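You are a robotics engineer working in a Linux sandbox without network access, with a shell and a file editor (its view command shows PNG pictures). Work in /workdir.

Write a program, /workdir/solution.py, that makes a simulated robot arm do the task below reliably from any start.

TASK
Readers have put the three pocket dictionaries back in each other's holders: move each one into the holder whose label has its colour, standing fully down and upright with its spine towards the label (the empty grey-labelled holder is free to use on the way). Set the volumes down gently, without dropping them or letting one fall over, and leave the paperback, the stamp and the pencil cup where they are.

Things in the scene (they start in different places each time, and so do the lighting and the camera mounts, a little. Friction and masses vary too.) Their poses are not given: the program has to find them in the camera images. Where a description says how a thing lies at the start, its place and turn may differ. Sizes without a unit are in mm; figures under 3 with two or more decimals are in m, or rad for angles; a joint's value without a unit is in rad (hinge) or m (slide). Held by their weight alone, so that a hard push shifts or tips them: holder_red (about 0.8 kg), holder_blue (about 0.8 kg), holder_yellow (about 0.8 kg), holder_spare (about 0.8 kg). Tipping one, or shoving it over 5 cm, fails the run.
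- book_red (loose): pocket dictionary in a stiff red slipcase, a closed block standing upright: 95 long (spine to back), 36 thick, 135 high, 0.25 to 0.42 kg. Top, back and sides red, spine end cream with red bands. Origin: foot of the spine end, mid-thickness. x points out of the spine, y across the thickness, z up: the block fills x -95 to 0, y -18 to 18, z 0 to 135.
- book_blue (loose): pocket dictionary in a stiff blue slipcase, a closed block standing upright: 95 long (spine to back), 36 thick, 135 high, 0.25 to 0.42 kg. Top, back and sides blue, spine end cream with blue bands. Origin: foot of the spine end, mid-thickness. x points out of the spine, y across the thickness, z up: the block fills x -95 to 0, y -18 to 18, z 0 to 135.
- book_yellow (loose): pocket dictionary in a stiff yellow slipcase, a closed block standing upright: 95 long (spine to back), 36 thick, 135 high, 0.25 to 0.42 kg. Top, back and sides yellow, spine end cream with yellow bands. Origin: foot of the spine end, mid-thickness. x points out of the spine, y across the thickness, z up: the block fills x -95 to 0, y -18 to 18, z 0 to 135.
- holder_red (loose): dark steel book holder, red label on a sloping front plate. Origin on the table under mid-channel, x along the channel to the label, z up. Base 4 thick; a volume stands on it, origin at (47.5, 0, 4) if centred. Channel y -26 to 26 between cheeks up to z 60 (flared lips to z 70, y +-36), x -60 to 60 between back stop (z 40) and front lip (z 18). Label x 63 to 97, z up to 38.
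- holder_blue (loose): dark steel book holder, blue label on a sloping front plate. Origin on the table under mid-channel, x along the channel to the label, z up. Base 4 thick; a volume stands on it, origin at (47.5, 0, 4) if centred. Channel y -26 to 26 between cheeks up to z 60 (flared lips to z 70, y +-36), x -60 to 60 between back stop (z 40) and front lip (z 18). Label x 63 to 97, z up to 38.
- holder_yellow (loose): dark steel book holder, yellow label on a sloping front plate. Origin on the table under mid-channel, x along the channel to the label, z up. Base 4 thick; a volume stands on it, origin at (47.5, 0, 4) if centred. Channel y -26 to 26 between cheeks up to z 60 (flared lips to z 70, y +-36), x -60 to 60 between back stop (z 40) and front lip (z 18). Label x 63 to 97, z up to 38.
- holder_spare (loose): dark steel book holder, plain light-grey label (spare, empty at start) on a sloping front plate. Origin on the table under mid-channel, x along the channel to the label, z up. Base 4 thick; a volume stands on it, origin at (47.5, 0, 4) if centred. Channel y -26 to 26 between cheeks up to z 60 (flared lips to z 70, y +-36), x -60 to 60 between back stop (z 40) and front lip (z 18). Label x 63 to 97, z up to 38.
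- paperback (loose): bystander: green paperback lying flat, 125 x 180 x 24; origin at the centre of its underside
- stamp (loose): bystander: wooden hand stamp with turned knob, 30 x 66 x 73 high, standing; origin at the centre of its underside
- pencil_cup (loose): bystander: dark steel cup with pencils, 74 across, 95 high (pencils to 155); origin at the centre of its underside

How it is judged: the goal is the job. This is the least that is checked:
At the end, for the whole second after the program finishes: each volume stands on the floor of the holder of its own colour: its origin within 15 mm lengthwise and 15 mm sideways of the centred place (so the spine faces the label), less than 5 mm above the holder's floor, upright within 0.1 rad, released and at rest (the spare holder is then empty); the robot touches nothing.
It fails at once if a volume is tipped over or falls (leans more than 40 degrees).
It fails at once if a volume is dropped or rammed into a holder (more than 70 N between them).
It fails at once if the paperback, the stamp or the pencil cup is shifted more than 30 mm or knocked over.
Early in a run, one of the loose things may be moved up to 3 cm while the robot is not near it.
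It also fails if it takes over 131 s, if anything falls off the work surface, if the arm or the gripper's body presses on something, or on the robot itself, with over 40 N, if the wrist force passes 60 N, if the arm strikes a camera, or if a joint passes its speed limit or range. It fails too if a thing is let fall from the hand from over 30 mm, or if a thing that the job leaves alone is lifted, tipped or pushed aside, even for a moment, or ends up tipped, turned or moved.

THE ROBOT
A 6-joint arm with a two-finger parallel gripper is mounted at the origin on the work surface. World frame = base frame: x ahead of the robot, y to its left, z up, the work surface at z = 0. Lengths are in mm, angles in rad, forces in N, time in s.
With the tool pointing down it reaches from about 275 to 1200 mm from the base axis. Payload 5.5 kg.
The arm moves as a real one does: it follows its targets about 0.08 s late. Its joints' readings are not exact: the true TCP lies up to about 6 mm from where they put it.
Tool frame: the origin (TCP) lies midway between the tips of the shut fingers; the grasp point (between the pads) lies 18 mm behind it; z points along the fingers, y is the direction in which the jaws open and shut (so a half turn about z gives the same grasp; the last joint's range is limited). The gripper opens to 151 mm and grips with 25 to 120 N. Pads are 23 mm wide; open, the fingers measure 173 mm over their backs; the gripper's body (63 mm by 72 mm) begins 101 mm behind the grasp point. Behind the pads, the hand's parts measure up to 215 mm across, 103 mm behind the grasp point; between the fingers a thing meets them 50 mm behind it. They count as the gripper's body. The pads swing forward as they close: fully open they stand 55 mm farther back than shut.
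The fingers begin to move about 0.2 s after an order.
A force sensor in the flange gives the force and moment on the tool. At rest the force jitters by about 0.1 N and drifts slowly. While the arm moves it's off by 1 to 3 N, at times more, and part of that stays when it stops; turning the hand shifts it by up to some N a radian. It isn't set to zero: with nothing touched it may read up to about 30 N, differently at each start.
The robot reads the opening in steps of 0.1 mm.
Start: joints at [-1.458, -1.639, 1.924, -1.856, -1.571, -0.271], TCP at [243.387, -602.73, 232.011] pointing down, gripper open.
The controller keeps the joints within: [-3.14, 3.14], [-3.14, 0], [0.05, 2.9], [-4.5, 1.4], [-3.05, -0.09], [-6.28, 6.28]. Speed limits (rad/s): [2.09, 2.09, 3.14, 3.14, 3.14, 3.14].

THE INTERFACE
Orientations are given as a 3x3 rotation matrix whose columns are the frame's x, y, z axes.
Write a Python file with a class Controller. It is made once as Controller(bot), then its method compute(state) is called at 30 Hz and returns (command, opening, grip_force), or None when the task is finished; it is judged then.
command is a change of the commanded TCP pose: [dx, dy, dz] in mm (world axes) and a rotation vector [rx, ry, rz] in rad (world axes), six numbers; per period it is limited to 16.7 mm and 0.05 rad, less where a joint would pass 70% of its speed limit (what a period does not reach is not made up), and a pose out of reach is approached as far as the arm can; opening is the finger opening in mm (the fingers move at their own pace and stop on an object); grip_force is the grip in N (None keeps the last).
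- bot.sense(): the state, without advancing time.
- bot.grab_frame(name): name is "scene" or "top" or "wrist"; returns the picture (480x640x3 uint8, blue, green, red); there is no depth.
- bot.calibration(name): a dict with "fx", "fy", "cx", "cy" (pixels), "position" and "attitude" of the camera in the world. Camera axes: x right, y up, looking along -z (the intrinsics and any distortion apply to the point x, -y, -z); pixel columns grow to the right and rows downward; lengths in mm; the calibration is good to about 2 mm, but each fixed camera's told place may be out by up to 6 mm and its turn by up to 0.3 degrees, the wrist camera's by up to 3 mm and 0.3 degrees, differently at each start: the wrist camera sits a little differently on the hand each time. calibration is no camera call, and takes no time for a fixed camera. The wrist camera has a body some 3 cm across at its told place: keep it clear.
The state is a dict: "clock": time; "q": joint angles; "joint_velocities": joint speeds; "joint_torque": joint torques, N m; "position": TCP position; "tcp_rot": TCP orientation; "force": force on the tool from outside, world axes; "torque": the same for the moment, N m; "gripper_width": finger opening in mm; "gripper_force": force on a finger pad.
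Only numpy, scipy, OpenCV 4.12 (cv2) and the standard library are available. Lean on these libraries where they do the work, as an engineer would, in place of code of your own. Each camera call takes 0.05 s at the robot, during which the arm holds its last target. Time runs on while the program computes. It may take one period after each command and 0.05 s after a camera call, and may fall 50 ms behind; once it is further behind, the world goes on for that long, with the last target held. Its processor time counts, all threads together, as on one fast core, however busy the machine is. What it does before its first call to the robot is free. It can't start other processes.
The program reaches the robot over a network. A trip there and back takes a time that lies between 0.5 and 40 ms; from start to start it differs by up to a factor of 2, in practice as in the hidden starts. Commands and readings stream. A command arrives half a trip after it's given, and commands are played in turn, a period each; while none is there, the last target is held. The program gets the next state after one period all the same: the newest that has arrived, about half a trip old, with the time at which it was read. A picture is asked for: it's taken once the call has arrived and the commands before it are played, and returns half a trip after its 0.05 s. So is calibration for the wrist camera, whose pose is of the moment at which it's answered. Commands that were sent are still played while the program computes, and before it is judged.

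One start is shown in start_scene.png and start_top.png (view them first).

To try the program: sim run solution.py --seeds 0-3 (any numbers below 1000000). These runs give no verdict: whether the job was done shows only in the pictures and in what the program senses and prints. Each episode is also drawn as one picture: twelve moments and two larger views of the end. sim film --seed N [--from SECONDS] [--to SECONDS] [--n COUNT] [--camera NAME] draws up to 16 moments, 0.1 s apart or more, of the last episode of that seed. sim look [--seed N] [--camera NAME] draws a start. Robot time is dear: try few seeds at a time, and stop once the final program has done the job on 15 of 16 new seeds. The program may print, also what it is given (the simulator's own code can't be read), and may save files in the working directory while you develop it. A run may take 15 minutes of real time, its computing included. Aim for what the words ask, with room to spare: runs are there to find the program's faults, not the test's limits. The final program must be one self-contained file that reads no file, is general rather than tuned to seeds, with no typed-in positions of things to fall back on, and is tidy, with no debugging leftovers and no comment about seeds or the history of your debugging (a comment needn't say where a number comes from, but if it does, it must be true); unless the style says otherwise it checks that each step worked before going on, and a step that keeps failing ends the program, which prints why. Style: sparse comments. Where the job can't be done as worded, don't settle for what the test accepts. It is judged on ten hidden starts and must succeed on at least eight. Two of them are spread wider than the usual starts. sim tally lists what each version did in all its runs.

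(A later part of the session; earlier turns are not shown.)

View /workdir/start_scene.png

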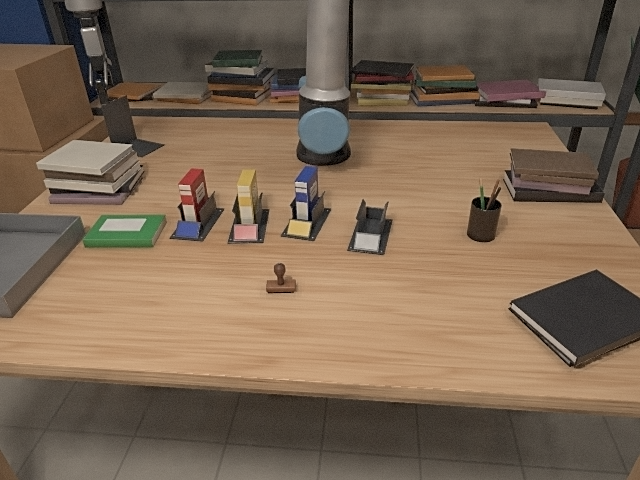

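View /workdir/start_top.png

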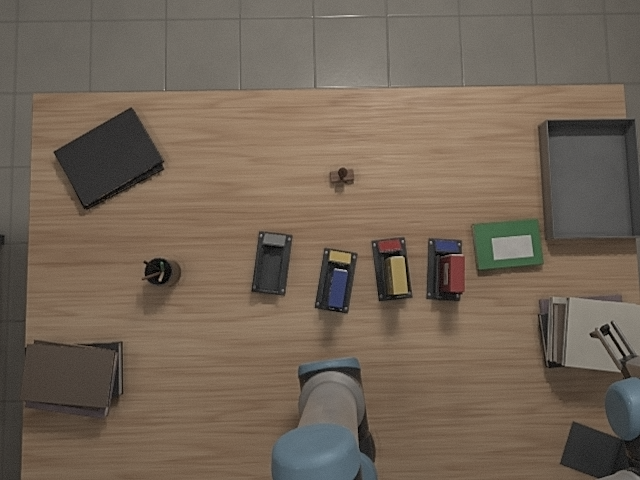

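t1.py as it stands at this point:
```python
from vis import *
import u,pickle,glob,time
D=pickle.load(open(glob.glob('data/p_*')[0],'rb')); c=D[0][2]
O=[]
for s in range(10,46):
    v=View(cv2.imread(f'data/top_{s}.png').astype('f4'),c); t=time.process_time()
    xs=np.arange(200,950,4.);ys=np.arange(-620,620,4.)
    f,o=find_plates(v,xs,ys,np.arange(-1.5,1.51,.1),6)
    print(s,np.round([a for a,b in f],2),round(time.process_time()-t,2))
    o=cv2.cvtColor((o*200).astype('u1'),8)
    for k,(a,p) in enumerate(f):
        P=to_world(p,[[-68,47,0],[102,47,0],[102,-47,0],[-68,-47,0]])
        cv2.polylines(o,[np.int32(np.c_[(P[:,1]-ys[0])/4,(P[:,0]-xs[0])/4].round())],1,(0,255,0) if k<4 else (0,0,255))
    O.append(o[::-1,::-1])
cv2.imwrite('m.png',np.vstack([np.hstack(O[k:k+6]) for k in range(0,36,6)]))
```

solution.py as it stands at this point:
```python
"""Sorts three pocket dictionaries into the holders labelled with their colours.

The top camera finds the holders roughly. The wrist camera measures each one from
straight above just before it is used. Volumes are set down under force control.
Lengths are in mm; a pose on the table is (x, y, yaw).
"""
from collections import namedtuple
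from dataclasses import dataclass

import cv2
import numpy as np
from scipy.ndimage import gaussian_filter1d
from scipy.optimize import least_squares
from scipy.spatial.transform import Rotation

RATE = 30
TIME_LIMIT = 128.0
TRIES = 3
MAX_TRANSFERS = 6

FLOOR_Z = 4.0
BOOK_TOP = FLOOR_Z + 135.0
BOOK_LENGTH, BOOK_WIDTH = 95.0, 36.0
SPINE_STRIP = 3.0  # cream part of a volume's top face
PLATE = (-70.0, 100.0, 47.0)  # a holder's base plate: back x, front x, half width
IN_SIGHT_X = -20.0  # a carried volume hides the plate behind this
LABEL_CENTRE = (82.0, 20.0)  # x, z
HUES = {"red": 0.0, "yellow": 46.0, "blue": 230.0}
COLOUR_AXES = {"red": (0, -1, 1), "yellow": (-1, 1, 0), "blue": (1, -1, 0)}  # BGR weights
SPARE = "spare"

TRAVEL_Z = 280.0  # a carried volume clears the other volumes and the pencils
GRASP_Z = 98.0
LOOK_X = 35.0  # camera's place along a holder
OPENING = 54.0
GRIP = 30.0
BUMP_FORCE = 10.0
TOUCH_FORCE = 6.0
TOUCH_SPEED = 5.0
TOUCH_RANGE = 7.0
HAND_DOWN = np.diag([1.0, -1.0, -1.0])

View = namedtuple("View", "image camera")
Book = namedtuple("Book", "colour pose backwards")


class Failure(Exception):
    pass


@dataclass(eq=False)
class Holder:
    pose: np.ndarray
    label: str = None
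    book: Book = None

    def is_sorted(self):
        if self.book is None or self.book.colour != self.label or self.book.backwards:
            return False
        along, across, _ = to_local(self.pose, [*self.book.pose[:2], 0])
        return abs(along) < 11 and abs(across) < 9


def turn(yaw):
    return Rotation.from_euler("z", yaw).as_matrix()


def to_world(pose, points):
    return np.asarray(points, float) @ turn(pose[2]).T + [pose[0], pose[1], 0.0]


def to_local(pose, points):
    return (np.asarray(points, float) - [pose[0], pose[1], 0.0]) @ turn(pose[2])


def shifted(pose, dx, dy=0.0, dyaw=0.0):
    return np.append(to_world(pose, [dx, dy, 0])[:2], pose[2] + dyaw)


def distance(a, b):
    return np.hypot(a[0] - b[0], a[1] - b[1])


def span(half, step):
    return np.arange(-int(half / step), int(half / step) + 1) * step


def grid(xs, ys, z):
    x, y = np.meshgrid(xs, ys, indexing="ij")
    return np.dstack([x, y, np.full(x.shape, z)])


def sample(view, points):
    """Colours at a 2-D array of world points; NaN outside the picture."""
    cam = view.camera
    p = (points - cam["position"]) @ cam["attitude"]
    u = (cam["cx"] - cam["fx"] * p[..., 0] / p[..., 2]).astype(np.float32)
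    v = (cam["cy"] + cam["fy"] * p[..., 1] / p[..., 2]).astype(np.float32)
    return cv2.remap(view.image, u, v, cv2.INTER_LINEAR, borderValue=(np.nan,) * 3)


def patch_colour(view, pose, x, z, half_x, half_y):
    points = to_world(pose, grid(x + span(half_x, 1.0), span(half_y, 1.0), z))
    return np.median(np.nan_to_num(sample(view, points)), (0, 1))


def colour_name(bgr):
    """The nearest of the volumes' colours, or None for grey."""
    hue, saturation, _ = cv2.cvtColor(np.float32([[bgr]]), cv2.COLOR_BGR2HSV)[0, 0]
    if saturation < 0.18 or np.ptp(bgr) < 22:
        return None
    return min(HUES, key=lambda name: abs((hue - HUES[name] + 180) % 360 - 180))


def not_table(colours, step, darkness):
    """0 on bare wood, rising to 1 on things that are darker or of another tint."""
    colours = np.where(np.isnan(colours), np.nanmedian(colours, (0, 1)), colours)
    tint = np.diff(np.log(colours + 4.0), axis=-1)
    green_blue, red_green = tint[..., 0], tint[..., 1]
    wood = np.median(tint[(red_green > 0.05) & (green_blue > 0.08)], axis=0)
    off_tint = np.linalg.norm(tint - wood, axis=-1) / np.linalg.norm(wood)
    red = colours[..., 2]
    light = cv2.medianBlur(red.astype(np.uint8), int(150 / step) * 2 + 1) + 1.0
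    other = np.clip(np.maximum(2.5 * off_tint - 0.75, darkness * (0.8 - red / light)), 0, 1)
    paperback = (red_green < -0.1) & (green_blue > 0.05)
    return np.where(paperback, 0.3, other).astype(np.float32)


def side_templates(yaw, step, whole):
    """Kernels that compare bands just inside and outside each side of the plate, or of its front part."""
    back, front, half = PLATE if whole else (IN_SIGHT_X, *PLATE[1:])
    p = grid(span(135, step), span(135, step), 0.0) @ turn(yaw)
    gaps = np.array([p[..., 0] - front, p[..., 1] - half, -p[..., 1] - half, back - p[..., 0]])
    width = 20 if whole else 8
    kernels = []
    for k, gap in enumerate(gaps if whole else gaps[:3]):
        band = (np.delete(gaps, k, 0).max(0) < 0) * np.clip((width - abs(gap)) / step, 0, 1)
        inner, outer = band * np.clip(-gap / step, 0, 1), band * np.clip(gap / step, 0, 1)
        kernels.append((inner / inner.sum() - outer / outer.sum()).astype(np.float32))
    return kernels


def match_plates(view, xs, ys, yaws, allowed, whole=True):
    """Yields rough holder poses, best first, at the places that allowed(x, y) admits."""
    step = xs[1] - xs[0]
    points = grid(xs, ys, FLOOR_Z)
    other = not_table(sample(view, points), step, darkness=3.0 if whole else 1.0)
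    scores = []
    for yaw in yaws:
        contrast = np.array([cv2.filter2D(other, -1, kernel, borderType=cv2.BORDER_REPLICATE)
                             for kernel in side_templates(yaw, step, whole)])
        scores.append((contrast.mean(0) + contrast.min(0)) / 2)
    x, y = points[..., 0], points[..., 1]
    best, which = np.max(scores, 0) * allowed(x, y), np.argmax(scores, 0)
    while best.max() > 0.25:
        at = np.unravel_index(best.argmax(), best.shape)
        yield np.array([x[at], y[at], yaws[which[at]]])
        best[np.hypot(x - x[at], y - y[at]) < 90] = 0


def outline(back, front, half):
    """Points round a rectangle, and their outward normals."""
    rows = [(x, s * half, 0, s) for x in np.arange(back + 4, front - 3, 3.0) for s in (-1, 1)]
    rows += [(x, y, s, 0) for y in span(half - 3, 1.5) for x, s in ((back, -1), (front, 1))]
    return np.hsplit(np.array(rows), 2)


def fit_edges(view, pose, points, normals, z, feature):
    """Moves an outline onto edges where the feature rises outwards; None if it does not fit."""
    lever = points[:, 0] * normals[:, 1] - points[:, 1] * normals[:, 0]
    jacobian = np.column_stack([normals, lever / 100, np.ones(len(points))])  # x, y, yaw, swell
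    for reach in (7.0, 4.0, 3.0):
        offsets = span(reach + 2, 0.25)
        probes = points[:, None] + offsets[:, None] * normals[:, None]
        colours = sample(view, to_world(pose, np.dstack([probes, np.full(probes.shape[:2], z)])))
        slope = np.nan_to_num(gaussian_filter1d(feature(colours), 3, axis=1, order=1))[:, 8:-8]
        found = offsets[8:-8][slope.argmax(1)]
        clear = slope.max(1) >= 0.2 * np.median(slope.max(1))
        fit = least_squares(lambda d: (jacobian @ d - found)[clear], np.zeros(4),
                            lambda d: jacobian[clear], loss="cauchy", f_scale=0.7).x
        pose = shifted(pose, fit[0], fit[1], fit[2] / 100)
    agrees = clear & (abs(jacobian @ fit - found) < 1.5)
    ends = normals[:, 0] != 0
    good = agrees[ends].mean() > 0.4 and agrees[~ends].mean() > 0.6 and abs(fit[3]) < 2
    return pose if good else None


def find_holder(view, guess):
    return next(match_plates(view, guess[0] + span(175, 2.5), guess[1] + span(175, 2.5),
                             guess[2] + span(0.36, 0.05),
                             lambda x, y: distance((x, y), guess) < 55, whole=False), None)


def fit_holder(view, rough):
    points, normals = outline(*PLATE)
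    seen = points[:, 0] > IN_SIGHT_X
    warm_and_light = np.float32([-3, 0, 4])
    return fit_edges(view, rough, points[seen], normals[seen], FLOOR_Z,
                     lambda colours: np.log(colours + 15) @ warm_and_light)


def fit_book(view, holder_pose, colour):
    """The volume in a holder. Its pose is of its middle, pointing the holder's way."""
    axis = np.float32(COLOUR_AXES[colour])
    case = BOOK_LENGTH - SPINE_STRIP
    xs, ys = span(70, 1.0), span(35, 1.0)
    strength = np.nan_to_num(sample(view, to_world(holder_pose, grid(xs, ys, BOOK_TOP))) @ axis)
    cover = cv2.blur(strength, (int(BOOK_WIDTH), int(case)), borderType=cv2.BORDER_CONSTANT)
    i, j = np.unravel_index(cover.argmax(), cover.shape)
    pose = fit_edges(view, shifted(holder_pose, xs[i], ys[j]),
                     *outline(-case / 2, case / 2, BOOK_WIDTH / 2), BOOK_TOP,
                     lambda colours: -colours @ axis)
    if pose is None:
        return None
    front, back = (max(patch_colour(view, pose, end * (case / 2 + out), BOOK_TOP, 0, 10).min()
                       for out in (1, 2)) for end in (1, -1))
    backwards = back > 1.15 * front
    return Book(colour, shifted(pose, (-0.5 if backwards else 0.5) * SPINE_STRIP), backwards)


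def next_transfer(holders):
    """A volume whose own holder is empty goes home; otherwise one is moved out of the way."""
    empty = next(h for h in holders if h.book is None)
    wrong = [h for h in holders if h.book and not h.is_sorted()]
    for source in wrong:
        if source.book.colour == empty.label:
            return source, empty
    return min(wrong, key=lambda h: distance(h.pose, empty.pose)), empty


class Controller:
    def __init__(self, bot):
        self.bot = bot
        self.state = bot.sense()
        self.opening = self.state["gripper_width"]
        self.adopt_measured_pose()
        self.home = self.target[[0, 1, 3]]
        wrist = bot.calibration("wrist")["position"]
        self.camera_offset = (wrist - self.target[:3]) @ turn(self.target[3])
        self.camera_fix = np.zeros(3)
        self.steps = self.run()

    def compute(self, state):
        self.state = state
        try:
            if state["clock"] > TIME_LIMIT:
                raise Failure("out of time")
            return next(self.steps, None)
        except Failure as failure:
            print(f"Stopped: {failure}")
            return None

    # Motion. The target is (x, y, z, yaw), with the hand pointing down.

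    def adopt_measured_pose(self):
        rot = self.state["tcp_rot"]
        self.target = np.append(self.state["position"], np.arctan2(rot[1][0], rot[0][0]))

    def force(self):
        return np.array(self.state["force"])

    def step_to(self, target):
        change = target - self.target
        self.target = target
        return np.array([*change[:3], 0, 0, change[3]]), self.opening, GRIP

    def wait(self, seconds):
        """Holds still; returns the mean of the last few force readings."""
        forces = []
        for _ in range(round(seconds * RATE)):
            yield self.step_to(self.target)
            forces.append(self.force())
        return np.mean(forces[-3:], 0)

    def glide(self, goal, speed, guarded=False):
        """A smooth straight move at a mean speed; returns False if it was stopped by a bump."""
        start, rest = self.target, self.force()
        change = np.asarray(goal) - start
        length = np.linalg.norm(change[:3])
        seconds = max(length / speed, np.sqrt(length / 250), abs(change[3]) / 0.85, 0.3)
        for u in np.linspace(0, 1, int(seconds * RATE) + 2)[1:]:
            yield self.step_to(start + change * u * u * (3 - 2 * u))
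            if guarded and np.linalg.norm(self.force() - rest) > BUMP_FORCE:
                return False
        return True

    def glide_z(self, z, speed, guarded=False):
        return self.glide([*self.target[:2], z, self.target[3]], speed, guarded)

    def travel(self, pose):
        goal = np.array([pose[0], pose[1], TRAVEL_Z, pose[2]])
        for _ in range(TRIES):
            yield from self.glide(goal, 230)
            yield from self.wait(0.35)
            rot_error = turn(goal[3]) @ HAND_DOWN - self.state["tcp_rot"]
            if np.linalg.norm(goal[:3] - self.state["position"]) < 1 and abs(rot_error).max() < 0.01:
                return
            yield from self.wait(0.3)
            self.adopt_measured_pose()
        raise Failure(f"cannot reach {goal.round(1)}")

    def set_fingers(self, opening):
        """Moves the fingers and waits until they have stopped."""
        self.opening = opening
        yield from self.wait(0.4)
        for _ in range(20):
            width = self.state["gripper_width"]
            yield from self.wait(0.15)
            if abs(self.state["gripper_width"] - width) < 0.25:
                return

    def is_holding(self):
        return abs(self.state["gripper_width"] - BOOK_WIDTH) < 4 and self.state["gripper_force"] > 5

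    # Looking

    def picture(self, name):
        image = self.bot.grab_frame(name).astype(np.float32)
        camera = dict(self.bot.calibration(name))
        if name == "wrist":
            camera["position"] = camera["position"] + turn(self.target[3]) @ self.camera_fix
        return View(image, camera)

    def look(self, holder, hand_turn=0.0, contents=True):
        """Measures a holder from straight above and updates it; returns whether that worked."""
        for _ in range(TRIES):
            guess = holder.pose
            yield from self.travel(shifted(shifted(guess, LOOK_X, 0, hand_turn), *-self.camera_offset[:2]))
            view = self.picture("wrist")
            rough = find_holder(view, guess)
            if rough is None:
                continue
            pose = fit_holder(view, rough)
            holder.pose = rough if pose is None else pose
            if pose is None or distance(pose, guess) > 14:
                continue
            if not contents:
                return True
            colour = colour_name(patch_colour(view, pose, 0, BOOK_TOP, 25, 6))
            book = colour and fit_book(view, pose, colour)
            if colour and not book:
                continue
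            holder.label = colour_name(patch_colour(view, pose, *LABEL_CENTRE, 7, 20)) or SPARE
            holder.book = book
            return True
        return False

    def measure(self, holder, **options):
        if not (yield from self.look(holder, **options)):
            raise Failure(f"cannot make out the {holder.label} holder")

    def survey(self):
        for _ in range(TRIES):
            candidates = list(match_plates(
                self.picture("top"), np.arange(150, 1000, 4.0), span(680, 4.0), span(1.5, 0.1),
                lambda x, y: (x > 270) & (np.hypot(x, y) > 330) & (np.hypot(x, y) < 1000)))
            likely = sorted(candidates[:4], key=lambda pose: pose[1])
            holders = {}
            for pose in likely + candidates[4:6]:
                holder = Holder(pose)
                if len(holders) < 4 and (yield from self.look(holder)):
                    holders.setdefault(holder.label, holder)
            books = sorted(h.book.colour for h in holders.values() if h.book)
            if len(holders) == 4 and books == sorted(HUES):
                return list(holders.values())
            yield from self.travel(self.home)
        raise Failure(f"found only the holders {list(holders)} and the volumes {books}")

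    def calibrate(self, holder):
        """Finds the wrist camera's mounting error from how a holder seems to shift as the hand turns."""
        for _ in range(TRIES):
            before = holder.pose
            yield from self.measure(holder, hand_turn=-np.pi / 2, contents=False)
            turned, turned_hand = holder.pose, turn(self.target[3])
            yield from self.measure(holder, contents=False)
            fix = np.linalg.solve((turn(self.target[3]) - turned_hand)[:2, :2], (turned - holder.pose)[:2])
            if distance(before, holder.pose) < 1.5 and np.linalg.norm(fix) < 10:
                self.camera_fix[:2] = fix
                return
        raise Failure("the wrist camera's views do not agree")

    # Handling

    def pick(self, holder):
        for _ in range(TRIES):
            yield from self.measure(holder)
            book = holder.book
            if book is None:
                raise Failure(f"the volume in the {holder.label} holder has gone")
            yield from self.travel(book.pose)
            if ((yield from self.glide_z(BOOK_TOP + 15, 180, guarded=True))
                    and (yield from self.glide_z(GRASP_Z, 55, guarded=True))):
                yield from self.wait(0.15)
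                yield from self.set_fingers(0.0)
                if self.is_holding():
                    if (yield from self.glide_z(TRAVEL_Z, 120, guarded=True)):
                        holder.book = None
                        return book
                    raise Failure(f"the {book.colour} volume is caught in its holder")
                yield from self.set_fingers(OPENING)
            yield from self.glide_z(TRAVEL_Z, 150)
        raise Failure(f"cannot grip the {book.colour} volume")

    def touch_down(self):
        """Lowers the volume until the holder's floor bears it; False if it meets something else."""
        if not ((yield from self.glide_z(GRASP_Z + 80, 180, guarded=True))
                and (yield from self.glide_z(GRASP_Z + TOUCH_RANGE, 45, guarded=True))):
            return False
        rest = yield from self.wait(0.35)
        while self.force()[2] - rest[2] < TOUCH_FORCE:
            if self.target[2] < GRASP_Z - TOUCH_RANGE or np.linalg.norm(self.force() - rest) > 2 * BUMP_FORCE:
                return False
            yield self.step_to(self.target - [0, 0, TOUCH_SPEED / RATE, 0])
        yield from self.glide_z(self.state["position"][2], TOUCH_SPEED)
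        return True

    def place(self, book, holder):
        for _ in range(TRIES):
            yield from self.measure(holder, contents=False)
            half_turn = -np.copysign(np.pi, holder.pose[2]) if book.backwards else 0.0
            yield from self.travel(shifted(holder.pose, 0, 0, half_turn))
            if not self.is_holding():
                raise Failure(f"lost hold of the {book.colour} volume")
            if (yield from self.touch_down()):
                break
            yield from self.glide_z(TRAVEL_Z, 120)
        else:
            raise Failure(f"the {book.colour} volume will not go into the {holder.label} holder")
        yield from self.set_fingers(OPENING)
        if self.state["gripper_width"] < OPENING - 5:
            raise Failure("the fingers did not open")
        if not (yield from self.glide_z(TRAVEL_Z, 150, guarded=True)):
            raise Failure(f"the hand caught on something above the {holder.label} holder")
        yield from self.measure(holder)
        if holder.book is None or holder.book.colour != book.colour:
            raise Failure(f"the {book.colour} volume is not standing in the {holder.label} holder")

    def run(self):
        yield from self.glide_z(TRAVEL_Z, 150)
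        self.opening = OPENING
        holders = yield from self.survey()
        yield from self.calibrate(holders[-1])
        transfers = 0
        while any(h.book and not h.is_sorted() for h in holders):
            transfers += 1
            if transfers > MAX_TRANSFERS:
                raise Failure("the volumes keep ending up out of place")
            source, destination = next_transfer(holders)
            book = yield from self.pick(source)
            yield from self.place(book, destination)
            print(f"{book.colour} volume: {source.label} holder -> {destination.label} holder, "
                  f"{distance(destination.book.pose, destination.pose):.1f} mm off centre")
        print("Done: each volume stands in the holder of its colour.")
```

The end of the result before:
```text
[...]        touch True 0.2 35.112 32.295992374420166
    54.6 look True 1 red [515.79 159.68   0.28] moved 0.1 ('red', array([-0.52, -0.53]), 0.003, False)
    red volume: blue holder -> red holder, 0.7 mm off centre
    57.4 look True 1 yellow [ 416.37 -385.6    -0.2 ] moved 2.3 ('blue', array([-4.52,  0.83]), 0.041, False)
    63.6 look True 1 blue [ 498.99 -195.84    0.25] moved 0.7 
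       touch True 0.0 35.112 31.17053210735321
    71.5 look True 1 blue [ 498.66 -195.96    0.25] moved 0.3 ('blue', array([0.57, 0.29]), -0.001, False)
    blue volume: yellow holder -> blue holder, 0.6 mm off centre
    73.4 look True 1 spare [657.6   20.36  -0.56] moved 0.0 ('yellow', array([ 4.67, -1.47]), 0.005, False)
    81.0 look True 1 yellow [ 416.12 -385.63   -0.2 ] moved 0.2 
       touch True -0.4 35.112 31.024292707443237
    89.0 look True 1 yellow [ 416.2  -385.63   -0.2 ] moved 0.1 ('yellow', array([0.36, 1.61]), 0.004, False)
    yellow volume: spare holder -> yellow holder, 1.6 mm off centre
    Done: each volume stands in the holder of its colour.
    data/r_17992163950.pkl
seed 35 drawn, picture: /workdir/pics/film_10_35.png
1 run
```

```bash
cd /workdir; cat > t6.py <<'E'
from solution import *
import pickle,glob
np.set_printoptions(precision=2,suppress=True,linewidth=200)
L,P=pickle.load(open('data/r_17992163379.pkl','rb'))
p=P[-1];v=View(p[1].astype('f4'),p[2]); r=find_holder(v,p[4]);h=fit_holder(v,r); print(r,h)
c=patch_colour(v,h,0,BOOK_TOP,25,6);print(c,colour_name(c),fit_book(v,h,'blue'))
im=np.nan_to_num(sample(v,to_world(h,grid(np.arange(80,-80,-1/4),np.arange(50,-50,-1/4),139.))))
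f=np.clip(im@np.float32([1,-1,0])*2+100,0,255)
cv2.imwrite('m.png',np.hstack([im,np.dstack([f]*3),cv2.resize(p[1],(853,640))]).astype('u1'))
E
python3 t6.py
```

View /workdir/m.png

```text
[665.29  36.96   0.06] None
Traceback (most recent call last):
  File "/workdir/t6.py", line 6, in <module>
    c=patch_colour(v,h,0,BOOK_TOP,25,6);print(c,colour_name(c),fit_book(v,h,'blue'))
  File "/workdir/solution.py", line 103, in patch_colour
    points = to_world(pose, grid(x + span(half_x, 1.0), span(half_y, 1.0), z))
  File "/workdir/solution.py", line 69, in to_world
    return np.asarray(points, float) @ turn(pose[2]).T + [pose[0], pose[1], 0.0]
                                            ~~~~^^^
TypeError: 'NoneType' object is not subscriptable
```

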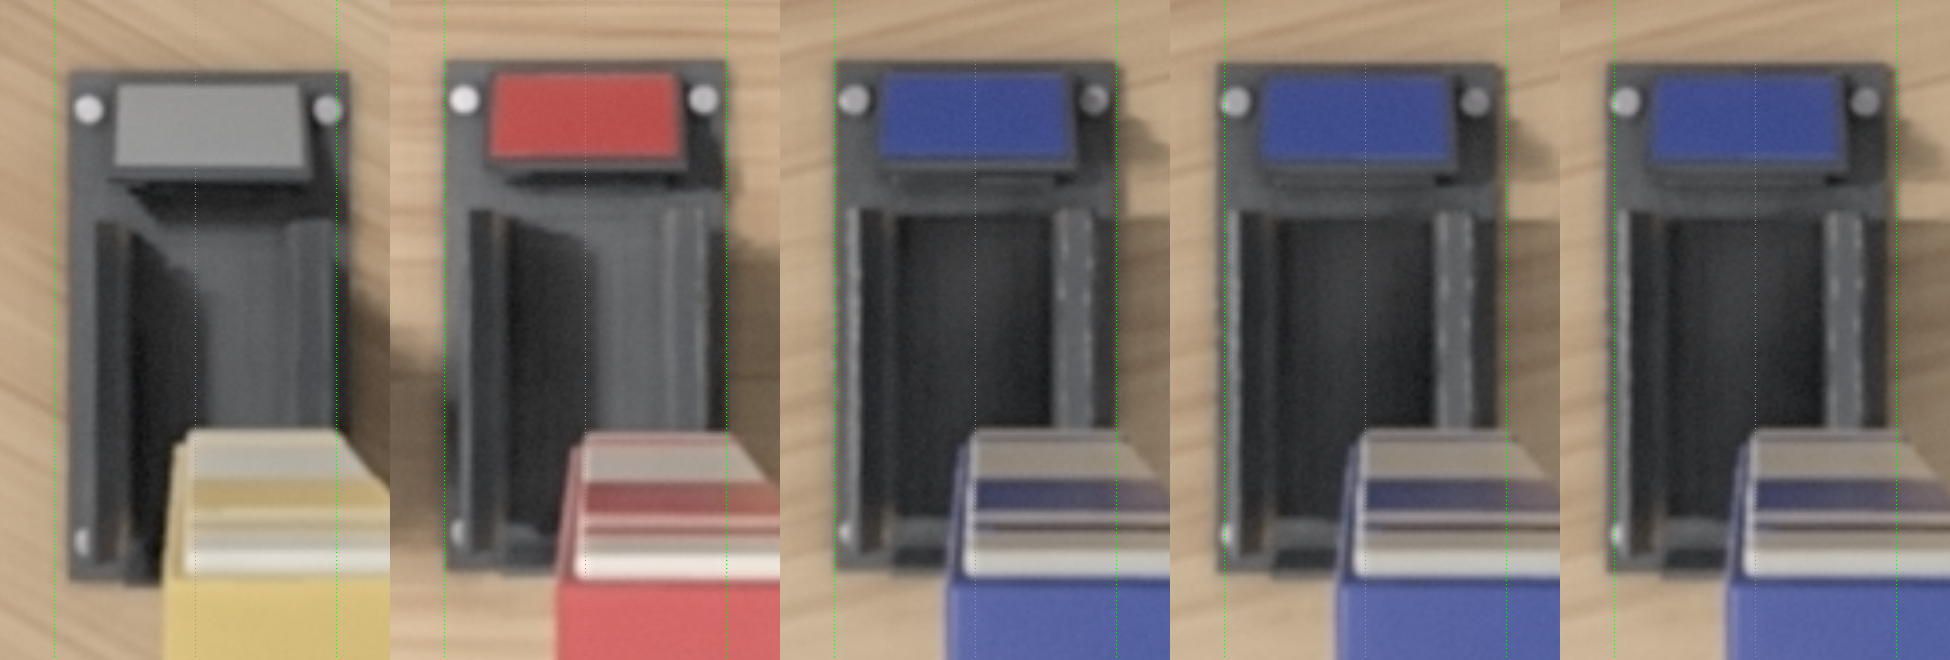

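```bash
cd /workdir; cat > t6.py <<'E'
from solution import *
import pickle,glob
L,P=pickle.load(open('data/r_17992163379.pkl','rb'))
p=P[-1];v=View(p[1].astype('f4'),p[2]); h=p[4]
im=np.nan_to_num(sample(v,to_world(h,grid(np.arange(125,-35,-1/4),np.arange(65,-65,-1/4),4.))))
f=np.log(im+15)@np.float32([-3,0,4]); f=np.clip((f-3)*70,0,255)
cv2.imwrite('m.png',np.hstack([im,np.dstack([f]*3),cv2.resize(p[1],(853,640))]).astype('u1'))
E
python3 t6.py
```

View /workdir/m.png

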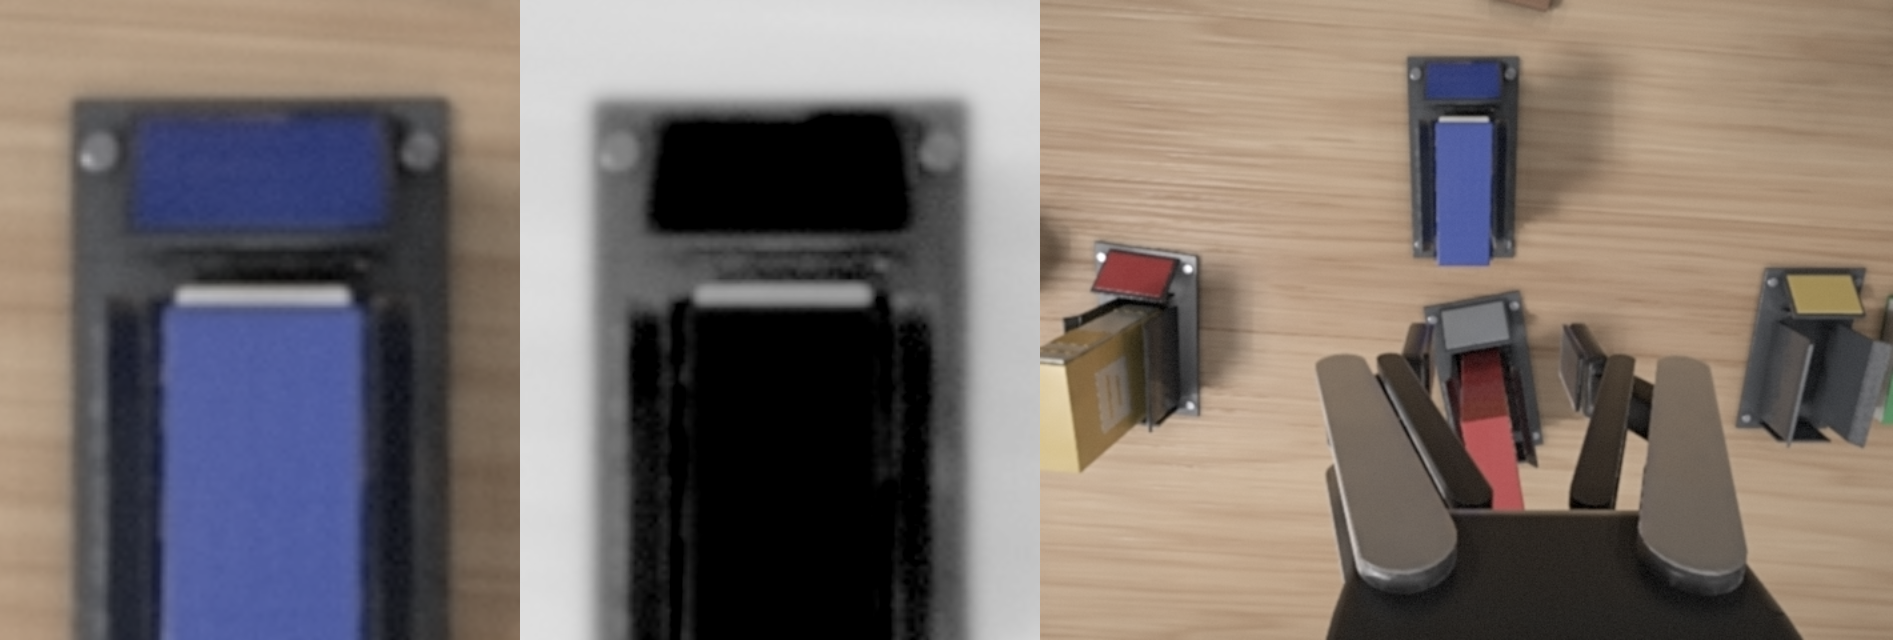

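```bash
cd /workdir; python3 - <<'E'
s=open('solution.py').read()
def rep(a,b):
    global s
    assert s.count(a)==1,a
    s=s.replace(a,b)
rep('''    warm_and_light = np.float32([-3, 0, 4])
    return fit_edges(view, rough, points[seen], normals[seen], FLOOR_Z,
                     lambda colours: np.log(colours + 15) @ warm_and_light)
''','''    return fit_edges(view, rough, points[seen], normals[seen], FLOOR_Z, wood_against_steel)
''')
rep('''def fit_holder(''','''def wood_against_steel(colours):
    log = np.log(colours + 15)
    return log.max(-1) + 3 * np.clip(log[..., 2] - log[..., 0], 0, 0.5)


def fit_holder(''')
rep("LOOK_X = 35.0  # camera's place along a holder","LOOK_XS = (35.0, 45.0, 28.0, 40.0)  # camera's place along a holder, try by try")
rep('''        for _ in range(TRIES):
            guess = holder.pose
            yield from self.travel(shifted(shifted(guess, LOOK_X, 0, hand_turn), *-self.camera_offset[:2]))
''','''        for look_x in LOOK_XS:
            guess = holder.pose
            camera_pose = shifted(guess, look_x, 0, hand_turn)
            yield from self.travel(shifted(camera_pose, *-self.camera_offset[:2]))
''')
open('solution.py','w').write(s)
E
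cat > t7.py <<'E'
import pickle,glob,sys
src=open('solution.py').read().replace("    good = agrees","    ST.append((z,agrees[ends].mean(),agrees[~ends].mean(),fit[3]))\n    good = agrees").replace("    backwards = back >","    SP.append(back/front)\n    backwards = back >").replace("        at = np.unravel","        SC.append(best.max())\n        at = np.unravel")
ST=[];SP=[];SC=[];exec(src)
np.set_printoptions(precision=2,suppress=True,linewidth=200)
V=[(d[1],d[2],d[4]) for f in sorted(glob.glob('data/q_*')) for d in pickle.load(open(f,'rb'))[1:]]
V+=[(p[1],p[2],p[4]) for f in sorted(glob.glob('data/r_*')) for p in pickle.load(open(f,'rb'))[1] if p[0]=='wrist']
rng=np.random.default_rng(0);C={};E=[];S=[];nf=0
for k,(im,c,g) in enumerate(V):
    v=View(im.astype('f4'),c); r=find_holder(v,g); n=len(ST);p=fit_holder(v,r)
    if p is None or distance(p,g)>14: print(k,'off',p is None,distance(r,g));del ST[n:];continue
    E.append((r-p)*[1,1,100]);n=len(ST)
    Q=[fit_holder(v,shifted(p,*rng.uniform(-1,1,3)*[5,4,.05])) for _ in range(4)];del ST[n:]
    nf+=sum(q is None for q in Q);S+=[abs(q-p)*[1,1,100] for q in Q if q is not None]
    held=colour_name(patch_colour(v,np.array([*c['position'][:2],p[2]]),-100,300,8,5))
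    l=patch_colour(v,p,*LABEL_CENTRE,7,20);C.setdefault(('label',colour_name(l)),[]).append(l)
    b=patch_colour(v,p,0,BOOK_TOP,25,6);C.setdefault(('book',colour_name(b)),[]).append(b)
    if colour_name(b) and fit_book(v,p,colour_name(b)) is None: print(k,'book fail',b)
print(len(V),'rough',np.abs(E).max(0),'spread',np.max(S,0),'fails',nf,'score',np.sort(SC)[:5])
ST=np.array(ST)
for z in(4,139): print(z,np.percentile(ST[ST[:,0]==z,1:],[0,5,50,100],axis=0).T)
print(np.sort(SP)[[0,-4,-3,-2,-1]])
for k,c in C.items():
    h=cv2.cvtColor(np.float32([c]),cv2.COLOR_BGR2HSV)[0];h[:,0]=(h[:,0]+60)%360-60;h[:,2]=np.ptp(c,axis=1);print(k,len(c),h.min(0),h.max(0))
E
python3 t7.py
```

```text
3 off False 14.577379737113251
73 off False 16.00781059358212
89 off False 30.4138126514911
91 off False 43.15669125408017
93 off False 46.703854230673514
95 off False 34.8209706929603
99 off False 38.890872965260115
101 off False 38.81043674065006
104 off False 31.81980515339464
106 off False 37.58324094593227
131 rough [4.4  2.53 2.29] spread [0.06 0.05 0.09] fails 0 score [0.69 0.7  0.7  0.71 0.71]
4 [[ 1.    1.    1.    1.  ]
 [ 0.99  1.    1.    1.  ]
 [-0.88 -0.73 -0.44 -0.07]]
139 [[ 1.    1.    1.    1.  ]
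 [ 0.98  1.    1.    1.  ]
 [-0.12 -0.    0.31  0.74]]
[0.37 0.9  0.92 0.95 3.33]
('label', 'blue') 30 [229.03   0.47  52.2 ] [232.18   0.56  86.86]
('book', 'red') 21 [-0.22  0.48 85.27] [  1.22   0.52 105.53]
('label', 'yellow') 23 [43.1   0.42 61.42] [44.43  0.46 96.38]
('book', 'blue') 22 [228.6    0.45  73.54] [229.86   0.5   93.24]
('label', 'red') 39 [ 1.27  0.55 74.5 ] [  2.64   0.59 112.33]
('book', 'yellow') 41 [43.26  0.39 79.2 ] [44.71  0.42 91.05]
('label', None) 29 [30.18  0.01  1.28] [261.28   0.03   4.39]
('book', None) 37 [13.78  0.    0.11] [297.55   0.08   5.28]
```

```bash
cd /workdir; sed -i 's/back > 1.15 \* front/back > 1.8 * front/' solution.py; cat solution.py devtail.py inj1.py > dev1.py; sim run dev1.py --seeds 17 | tail -22
cat > t8.py <<'E'
from solution import *
import pickle,glob,subprocess,shutil
c=pickle.load(open(glob.glob('data/p_*')[0],'rb'))[0][2]
src=open('solution.py').read().replace("        at = np.unravel","        SC.append(best.max())\n        at = np.unravel")
SC=[];exec(src);R=[]
for s in range(46,110):
    f=subprocess.run(f'sim look --seed {s} --camera top',shell=True,capture_output=True,text=True).stdout.split()[1];shutil.copy(f,f'data/top_{s}.png')
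for s in range(10,110):
    SC.clear();v=View(cv2.imread(f'data/top_{s}.png').astype('f4'),c)
    P=list(match_plates(v,np.arange(150,1000,4.0),span(680,4.0),span(1.5,0.1),lambda x,y:(x>270)&(np.hypot(x,y)>330)&(np.hypot(x,y)<1000)))
    R.append([s,SC[3],(SC+[0])[4],min(p[0] for p in P[:4]),max(abs(p[1]) for p in P[:4]),max(abs(p[2]) for p in P[:4])])
R=np.array(R);np.set_printoptions(precision=2,suppress=True);print(R[np.argsort(R[:,1]-R[:,2])[:6]],R.min(0),R.max(0))
E
python3 t8.py
```

```text
       touch True -1.0 35.112 30.917515754699707
    41.9 look True 1 spare [460.09  -0.98   0.25] moved 0.1 ('red', array([-3.03,  1.45]), -0.002, True)
    red volume: blue holder -> spare holder, 3.4 mm off centre
    44.5 look True 2 yellow [ 509.03 -302.38    0.06] moved 34.7 ('blue', array([-3.84,  4.44]), -0.003, False)
    52.1 look True 2 blue [665.4   36.82   0.07] moved 35.9 
       touch True 0.8 35.112 30.859667658805847
    59.9 look True 1 blue [665.45  36.9    0.07] moved 0.1 ('blue', array([-0.56, -0.52]), -0.0, False)
    blue volume: yellow holder -> blue holder, 0.8 mm off centre
    62.0 look True 1 red [487.07 333.89  -0.08] moved 2.3 ('yellow', array([-4.44,  0.98]), 0.043, False)
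    70.2 look True 1 yellow [ 508.88 -302.45    0.06] moved 0.2 
       touch True 0.2 35.112 30.993041396141052
    78.2 look True 1 yellow [ 508.79 -302.36    0.06] moved 0.1 ('yellow', array([0.62, 1.35]), -0.002, False)
    yellow volume: red holder -> yellow holder, 1.5 mm off centre
    80.0 look True 1 spare [460.06  -0.98   0.25] moved 0.0 ('red', array([-3.01,  1.49]), -0.003, True)
    86.8 look True 1 red [487.14 333.88  -0.08] moved 0.1 
       touch True 1.0 35.112 30.98830282688141
    101.1 look True 1 red [487.11 333.88  -0.08] moved 0.0 ('red', array([-2.59,  0.47]), 0.003, False)
    red volume: spare holder -> red holder, 2.6 mm off centre
    Done: each volume stands in the holder of its colour.
    data/r_17992165166.pkl
seed 17 drawn, picture: /workdir/pics/film_11_17.png
1 run
[[ 71.     0.45   0.44 418.   268.     0.2 ]
 [ 36.     0.57   0.46 394.   352.     0.5 ]
 [ 28.     0.57   0.45 422.   344.     0.4 ]
 [ 78.     0.57   0.44 490.   324.     0.2 ]
 [ 86.     0.58   0.44 430.   344.     0.2 ]
 [102.     0.66   0.5  506.   372.     0.3 ]] [ 10.     0.45   0.3  362.   204.     0.1 ] [109.     0.82   0.5  582.   424.     0.8 ]
```

```bash
cd /workdir; cat > t9.py <<'E'
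from solution import *
import pickle,glob,u
c=pickle.load(open(glob.glob('data/p_*')[0],'rb'))[0][2];O=[]
for s in (71,36,102):
    im=cv2.imread(f'data/top_{s}.png');v=View(im.astype('f4'),c)
    P=list(match_plates(v,np.arange(150,1000,4.0),span(680,4.0),span(1.5,0.1),lambda x,y:(x>270)&(np.hypot(x,y)>330)&(np.hypot(x,y)<1000)))
    for k,p in enumerate(P):
        q=np.int32(u.proj(c,to_world(p,[[-70,47,0],[100,47,0],[100,-47,0],[-70,-47,0]])));cv2.polylines(im,[q],1,(0,255,0) if k<4 else (0,0,255));cv2.putText(im,str(k),tuple(q[1].tolist()),0,.5,(255,255,255))
    o=not_table(sample(v,grid(np.arange(1000,150,-2.125),np.arange(680,-680,-2.125),4.)),2.125*2,3)
    O.append(np.vstack([im,np.dstack([o*255]*3).astype('u1')]))
cv2.imwrite('m.png',np.hstack(O))
E
python3 t9.py
```

View /workdir/m.png

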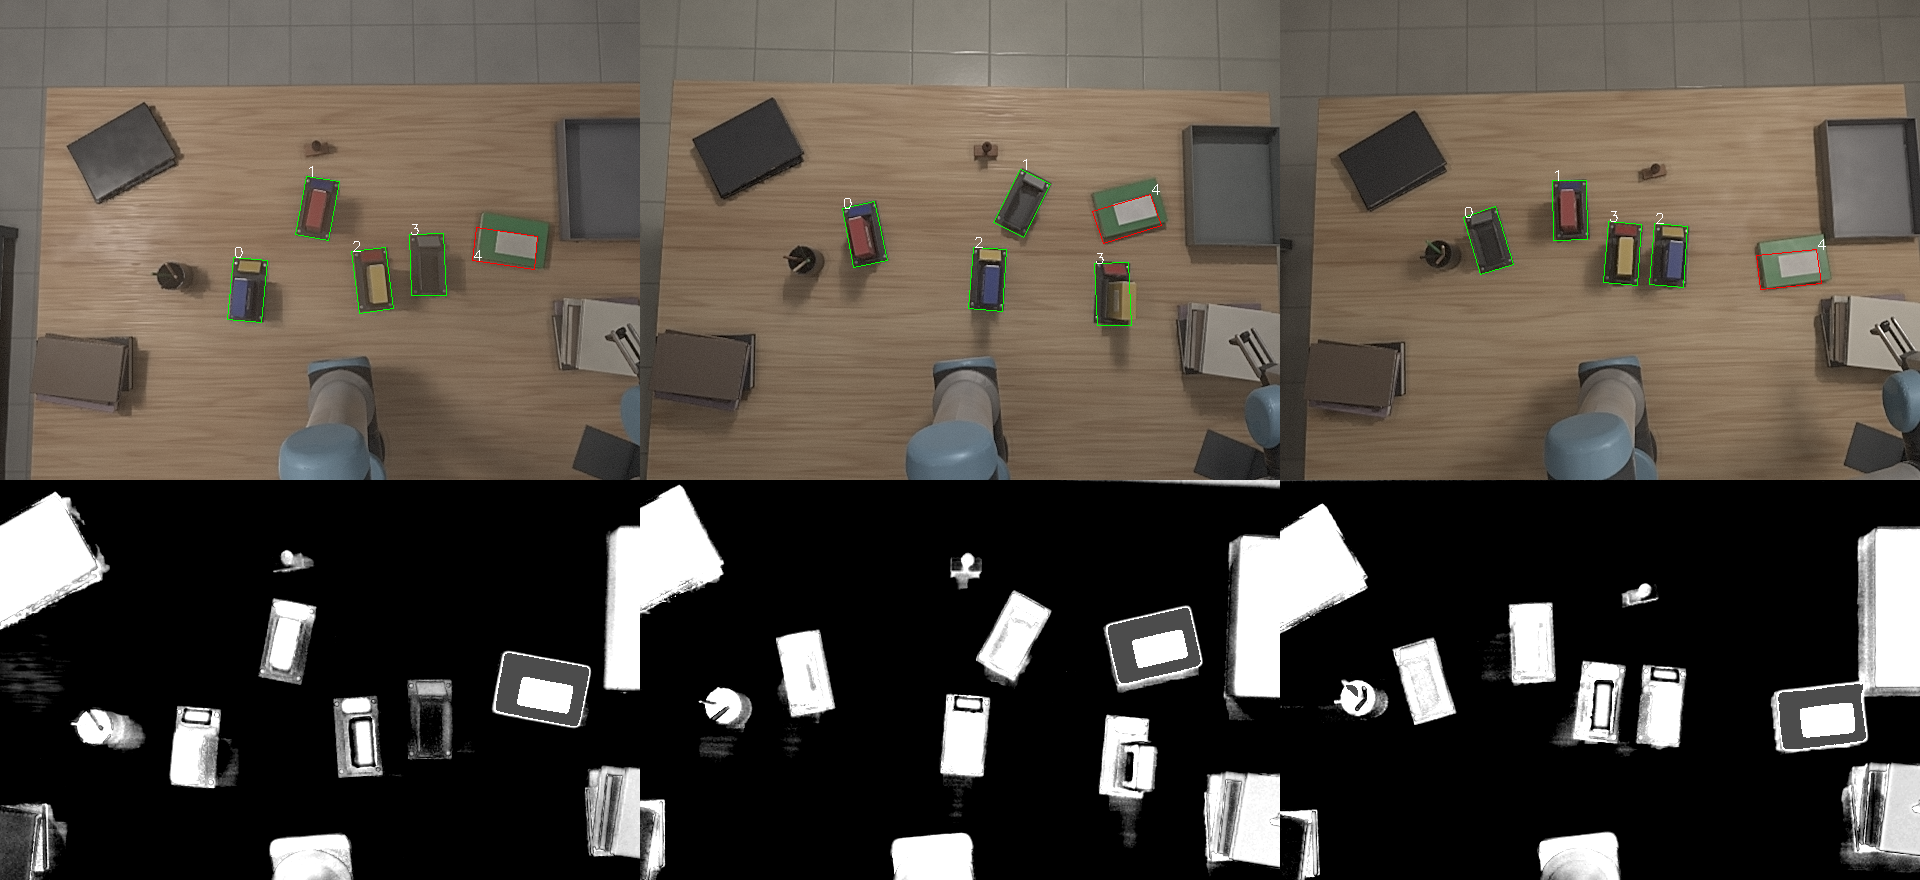

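```bash
cd /workdir; python3 - <<'E'
s=open('solution.py').read()
def rep(a,b):
    global s
    assert s.count(a)==1,a
    s=s.replace(a,b)
rep('''    paperback = (red_green < -0.1) & (green_blue > 0.05)
    return np.where(paperback, 0.3, other).astype(np.float32)
''','''    paperback = np.uint8((red_green < -0.05) & (green_blue > 0.05))
    for operation, size in ((cv2.MORPH_OPEN, 12), (cv2.MORPH_CLOSE, 90), (cv2.MORPH_DILATE, 12)):
        paperback = cv2.morphologyEx(paperback, operation, np.ones((int(size / step) | 1,) * 2, np.uint8))
    return np.where(paperback, 0, other).astype(np.float32)
''')
rep('"""0 on bare wood, rising','"""0 on bare wood and the green paperback, rising')
rep("while best.max() > 0.25","while best.max() > 0.15")
rep("darkness=3.0 if whole else 1.0","darkness=3.0 if whole else 1.5")
open('solution.py','w').write(s)
E
sed -i '/for s in range(46,110)/,+1d' t8.py; python3 t8.py; python3 t7.py | grep -v ' off False'
sed "s/v=View(im.astype('f4'),c)/v=View((im*.65+.35*np.median(im[:250],(0,1))).astype('f4'),c)/" t7.py > t7h.py; echo HAZE; python3 t7h.py | grep -v ' off False'
```

```text
[[ 71.     0.45   0.22 418.   268.     0.2 ]
 [ 78.     0.57   0.29 490.   324.     0.2 ]
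 [ 48.     0.63   0.32 442.   304.     0.4 ]
 [ 28.     0.57   0.24 422.   344.     0.4 ]
 [ 61.     0.59   0.23 398.   276.     0.2 ]
 [ 99.     0.59   0.24 526.   388.     0.5 ]] [ 10.     0.45   0.19 362.   204.     0.1 ] [109.     0.82   0.32 582.   424.     0.8 ]
155 book fail [60.34 59.29 83.99]
157 rough [3.71 1.99 2.29] spread [0.06 0.05 0.09] fails 0 score [0.65 0.65 0.7  0.7  0.7 ]
4 [[ 1.    1.    1.    1.  ]
 [ 0.99  1.    1.    1.  ]
 [-0.88 -0.73 -0.43 -0.06]]
139 [[ 0.71  1.    1.    1.  ]
 [ 0.59  1.    1.    1.  ]
 [-2.86 -0.    0.31  0.74]]
[0.37 0.95 3.33 3.4  3.46]
('label', 'blue') 34 [229.03   0.47  52.2 ] [232.18   0.56  86.86]
('book', 'red') 27 [-2.55  0.29 24.7 ] [  1.22   0.52 105.53]
('label', 'yellow') 27 [43.08  0.42 61.42] [44.43  0.46 96.38]
('book', 'blue') 25 [228.6    0.45  73.54] [229.86   0.5   93.24]
('label', 'red') 45 [ 1.27  0.55 74.5 ] [  2.64   0.59 112.33]
('book', 'yellow') 46 [43.26  0.39 77.8 ] [44.71  0.42 91.05]
('label', None) 33 [30.18  0.01  1.22] [263.     0.03   4.39]
('book', None) 41 [-59.43   0.     0.11] [297.55   0.08   5.28]
HAZE
155 book fail [ 83.07  90.72 116.06]
157 rough [9.96 4.46 5.24] spread [3.1  0.25 0.15] fails 1 score [0.37 0.37 0.37 0.38 0.38]
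4 [[ 0.54  0.64  1.    1.  ]
 [ 0.97  1.    1.    1.  ]
 [-0.62 -0.55 -0.25  0.09]]
139 [[ 0.36  1.    1.    1.  ]
 [ 0.52  1.    1.    1.  ]
 [-0.12  0.    0.32  0.73]]
[0.52 0.96 2.01 2.02 2.04]
('label', 'blue') 31 [236.03   0.2   25.69] [246.49   0.25  38.86]
('book', 'red') 27 [ 6.21  0.28 32.99] [13.91  0.45 88.54]
('label', 'yellow') 27 [39.38  0.36 55.43] [41.69  0.4  82.23]
('book', 'blue') 25 [235.44   0.2   31.18] [243.16   0.26  42.45]
('label', 'red') 45 [ 7.79  0.45 63.79] [ 9.78  0.48 93.33]
('book', 'yellow') 46 [39.69  0.35 66.86] [42.42  0.39 80.17]
('label', None) 36 [25.9   0.11 15.08] [252.44   0.18  22.1 ]
('book', None) 41 [21.55  0.1  11.9 ] [36.79  0.2  21.16]
```

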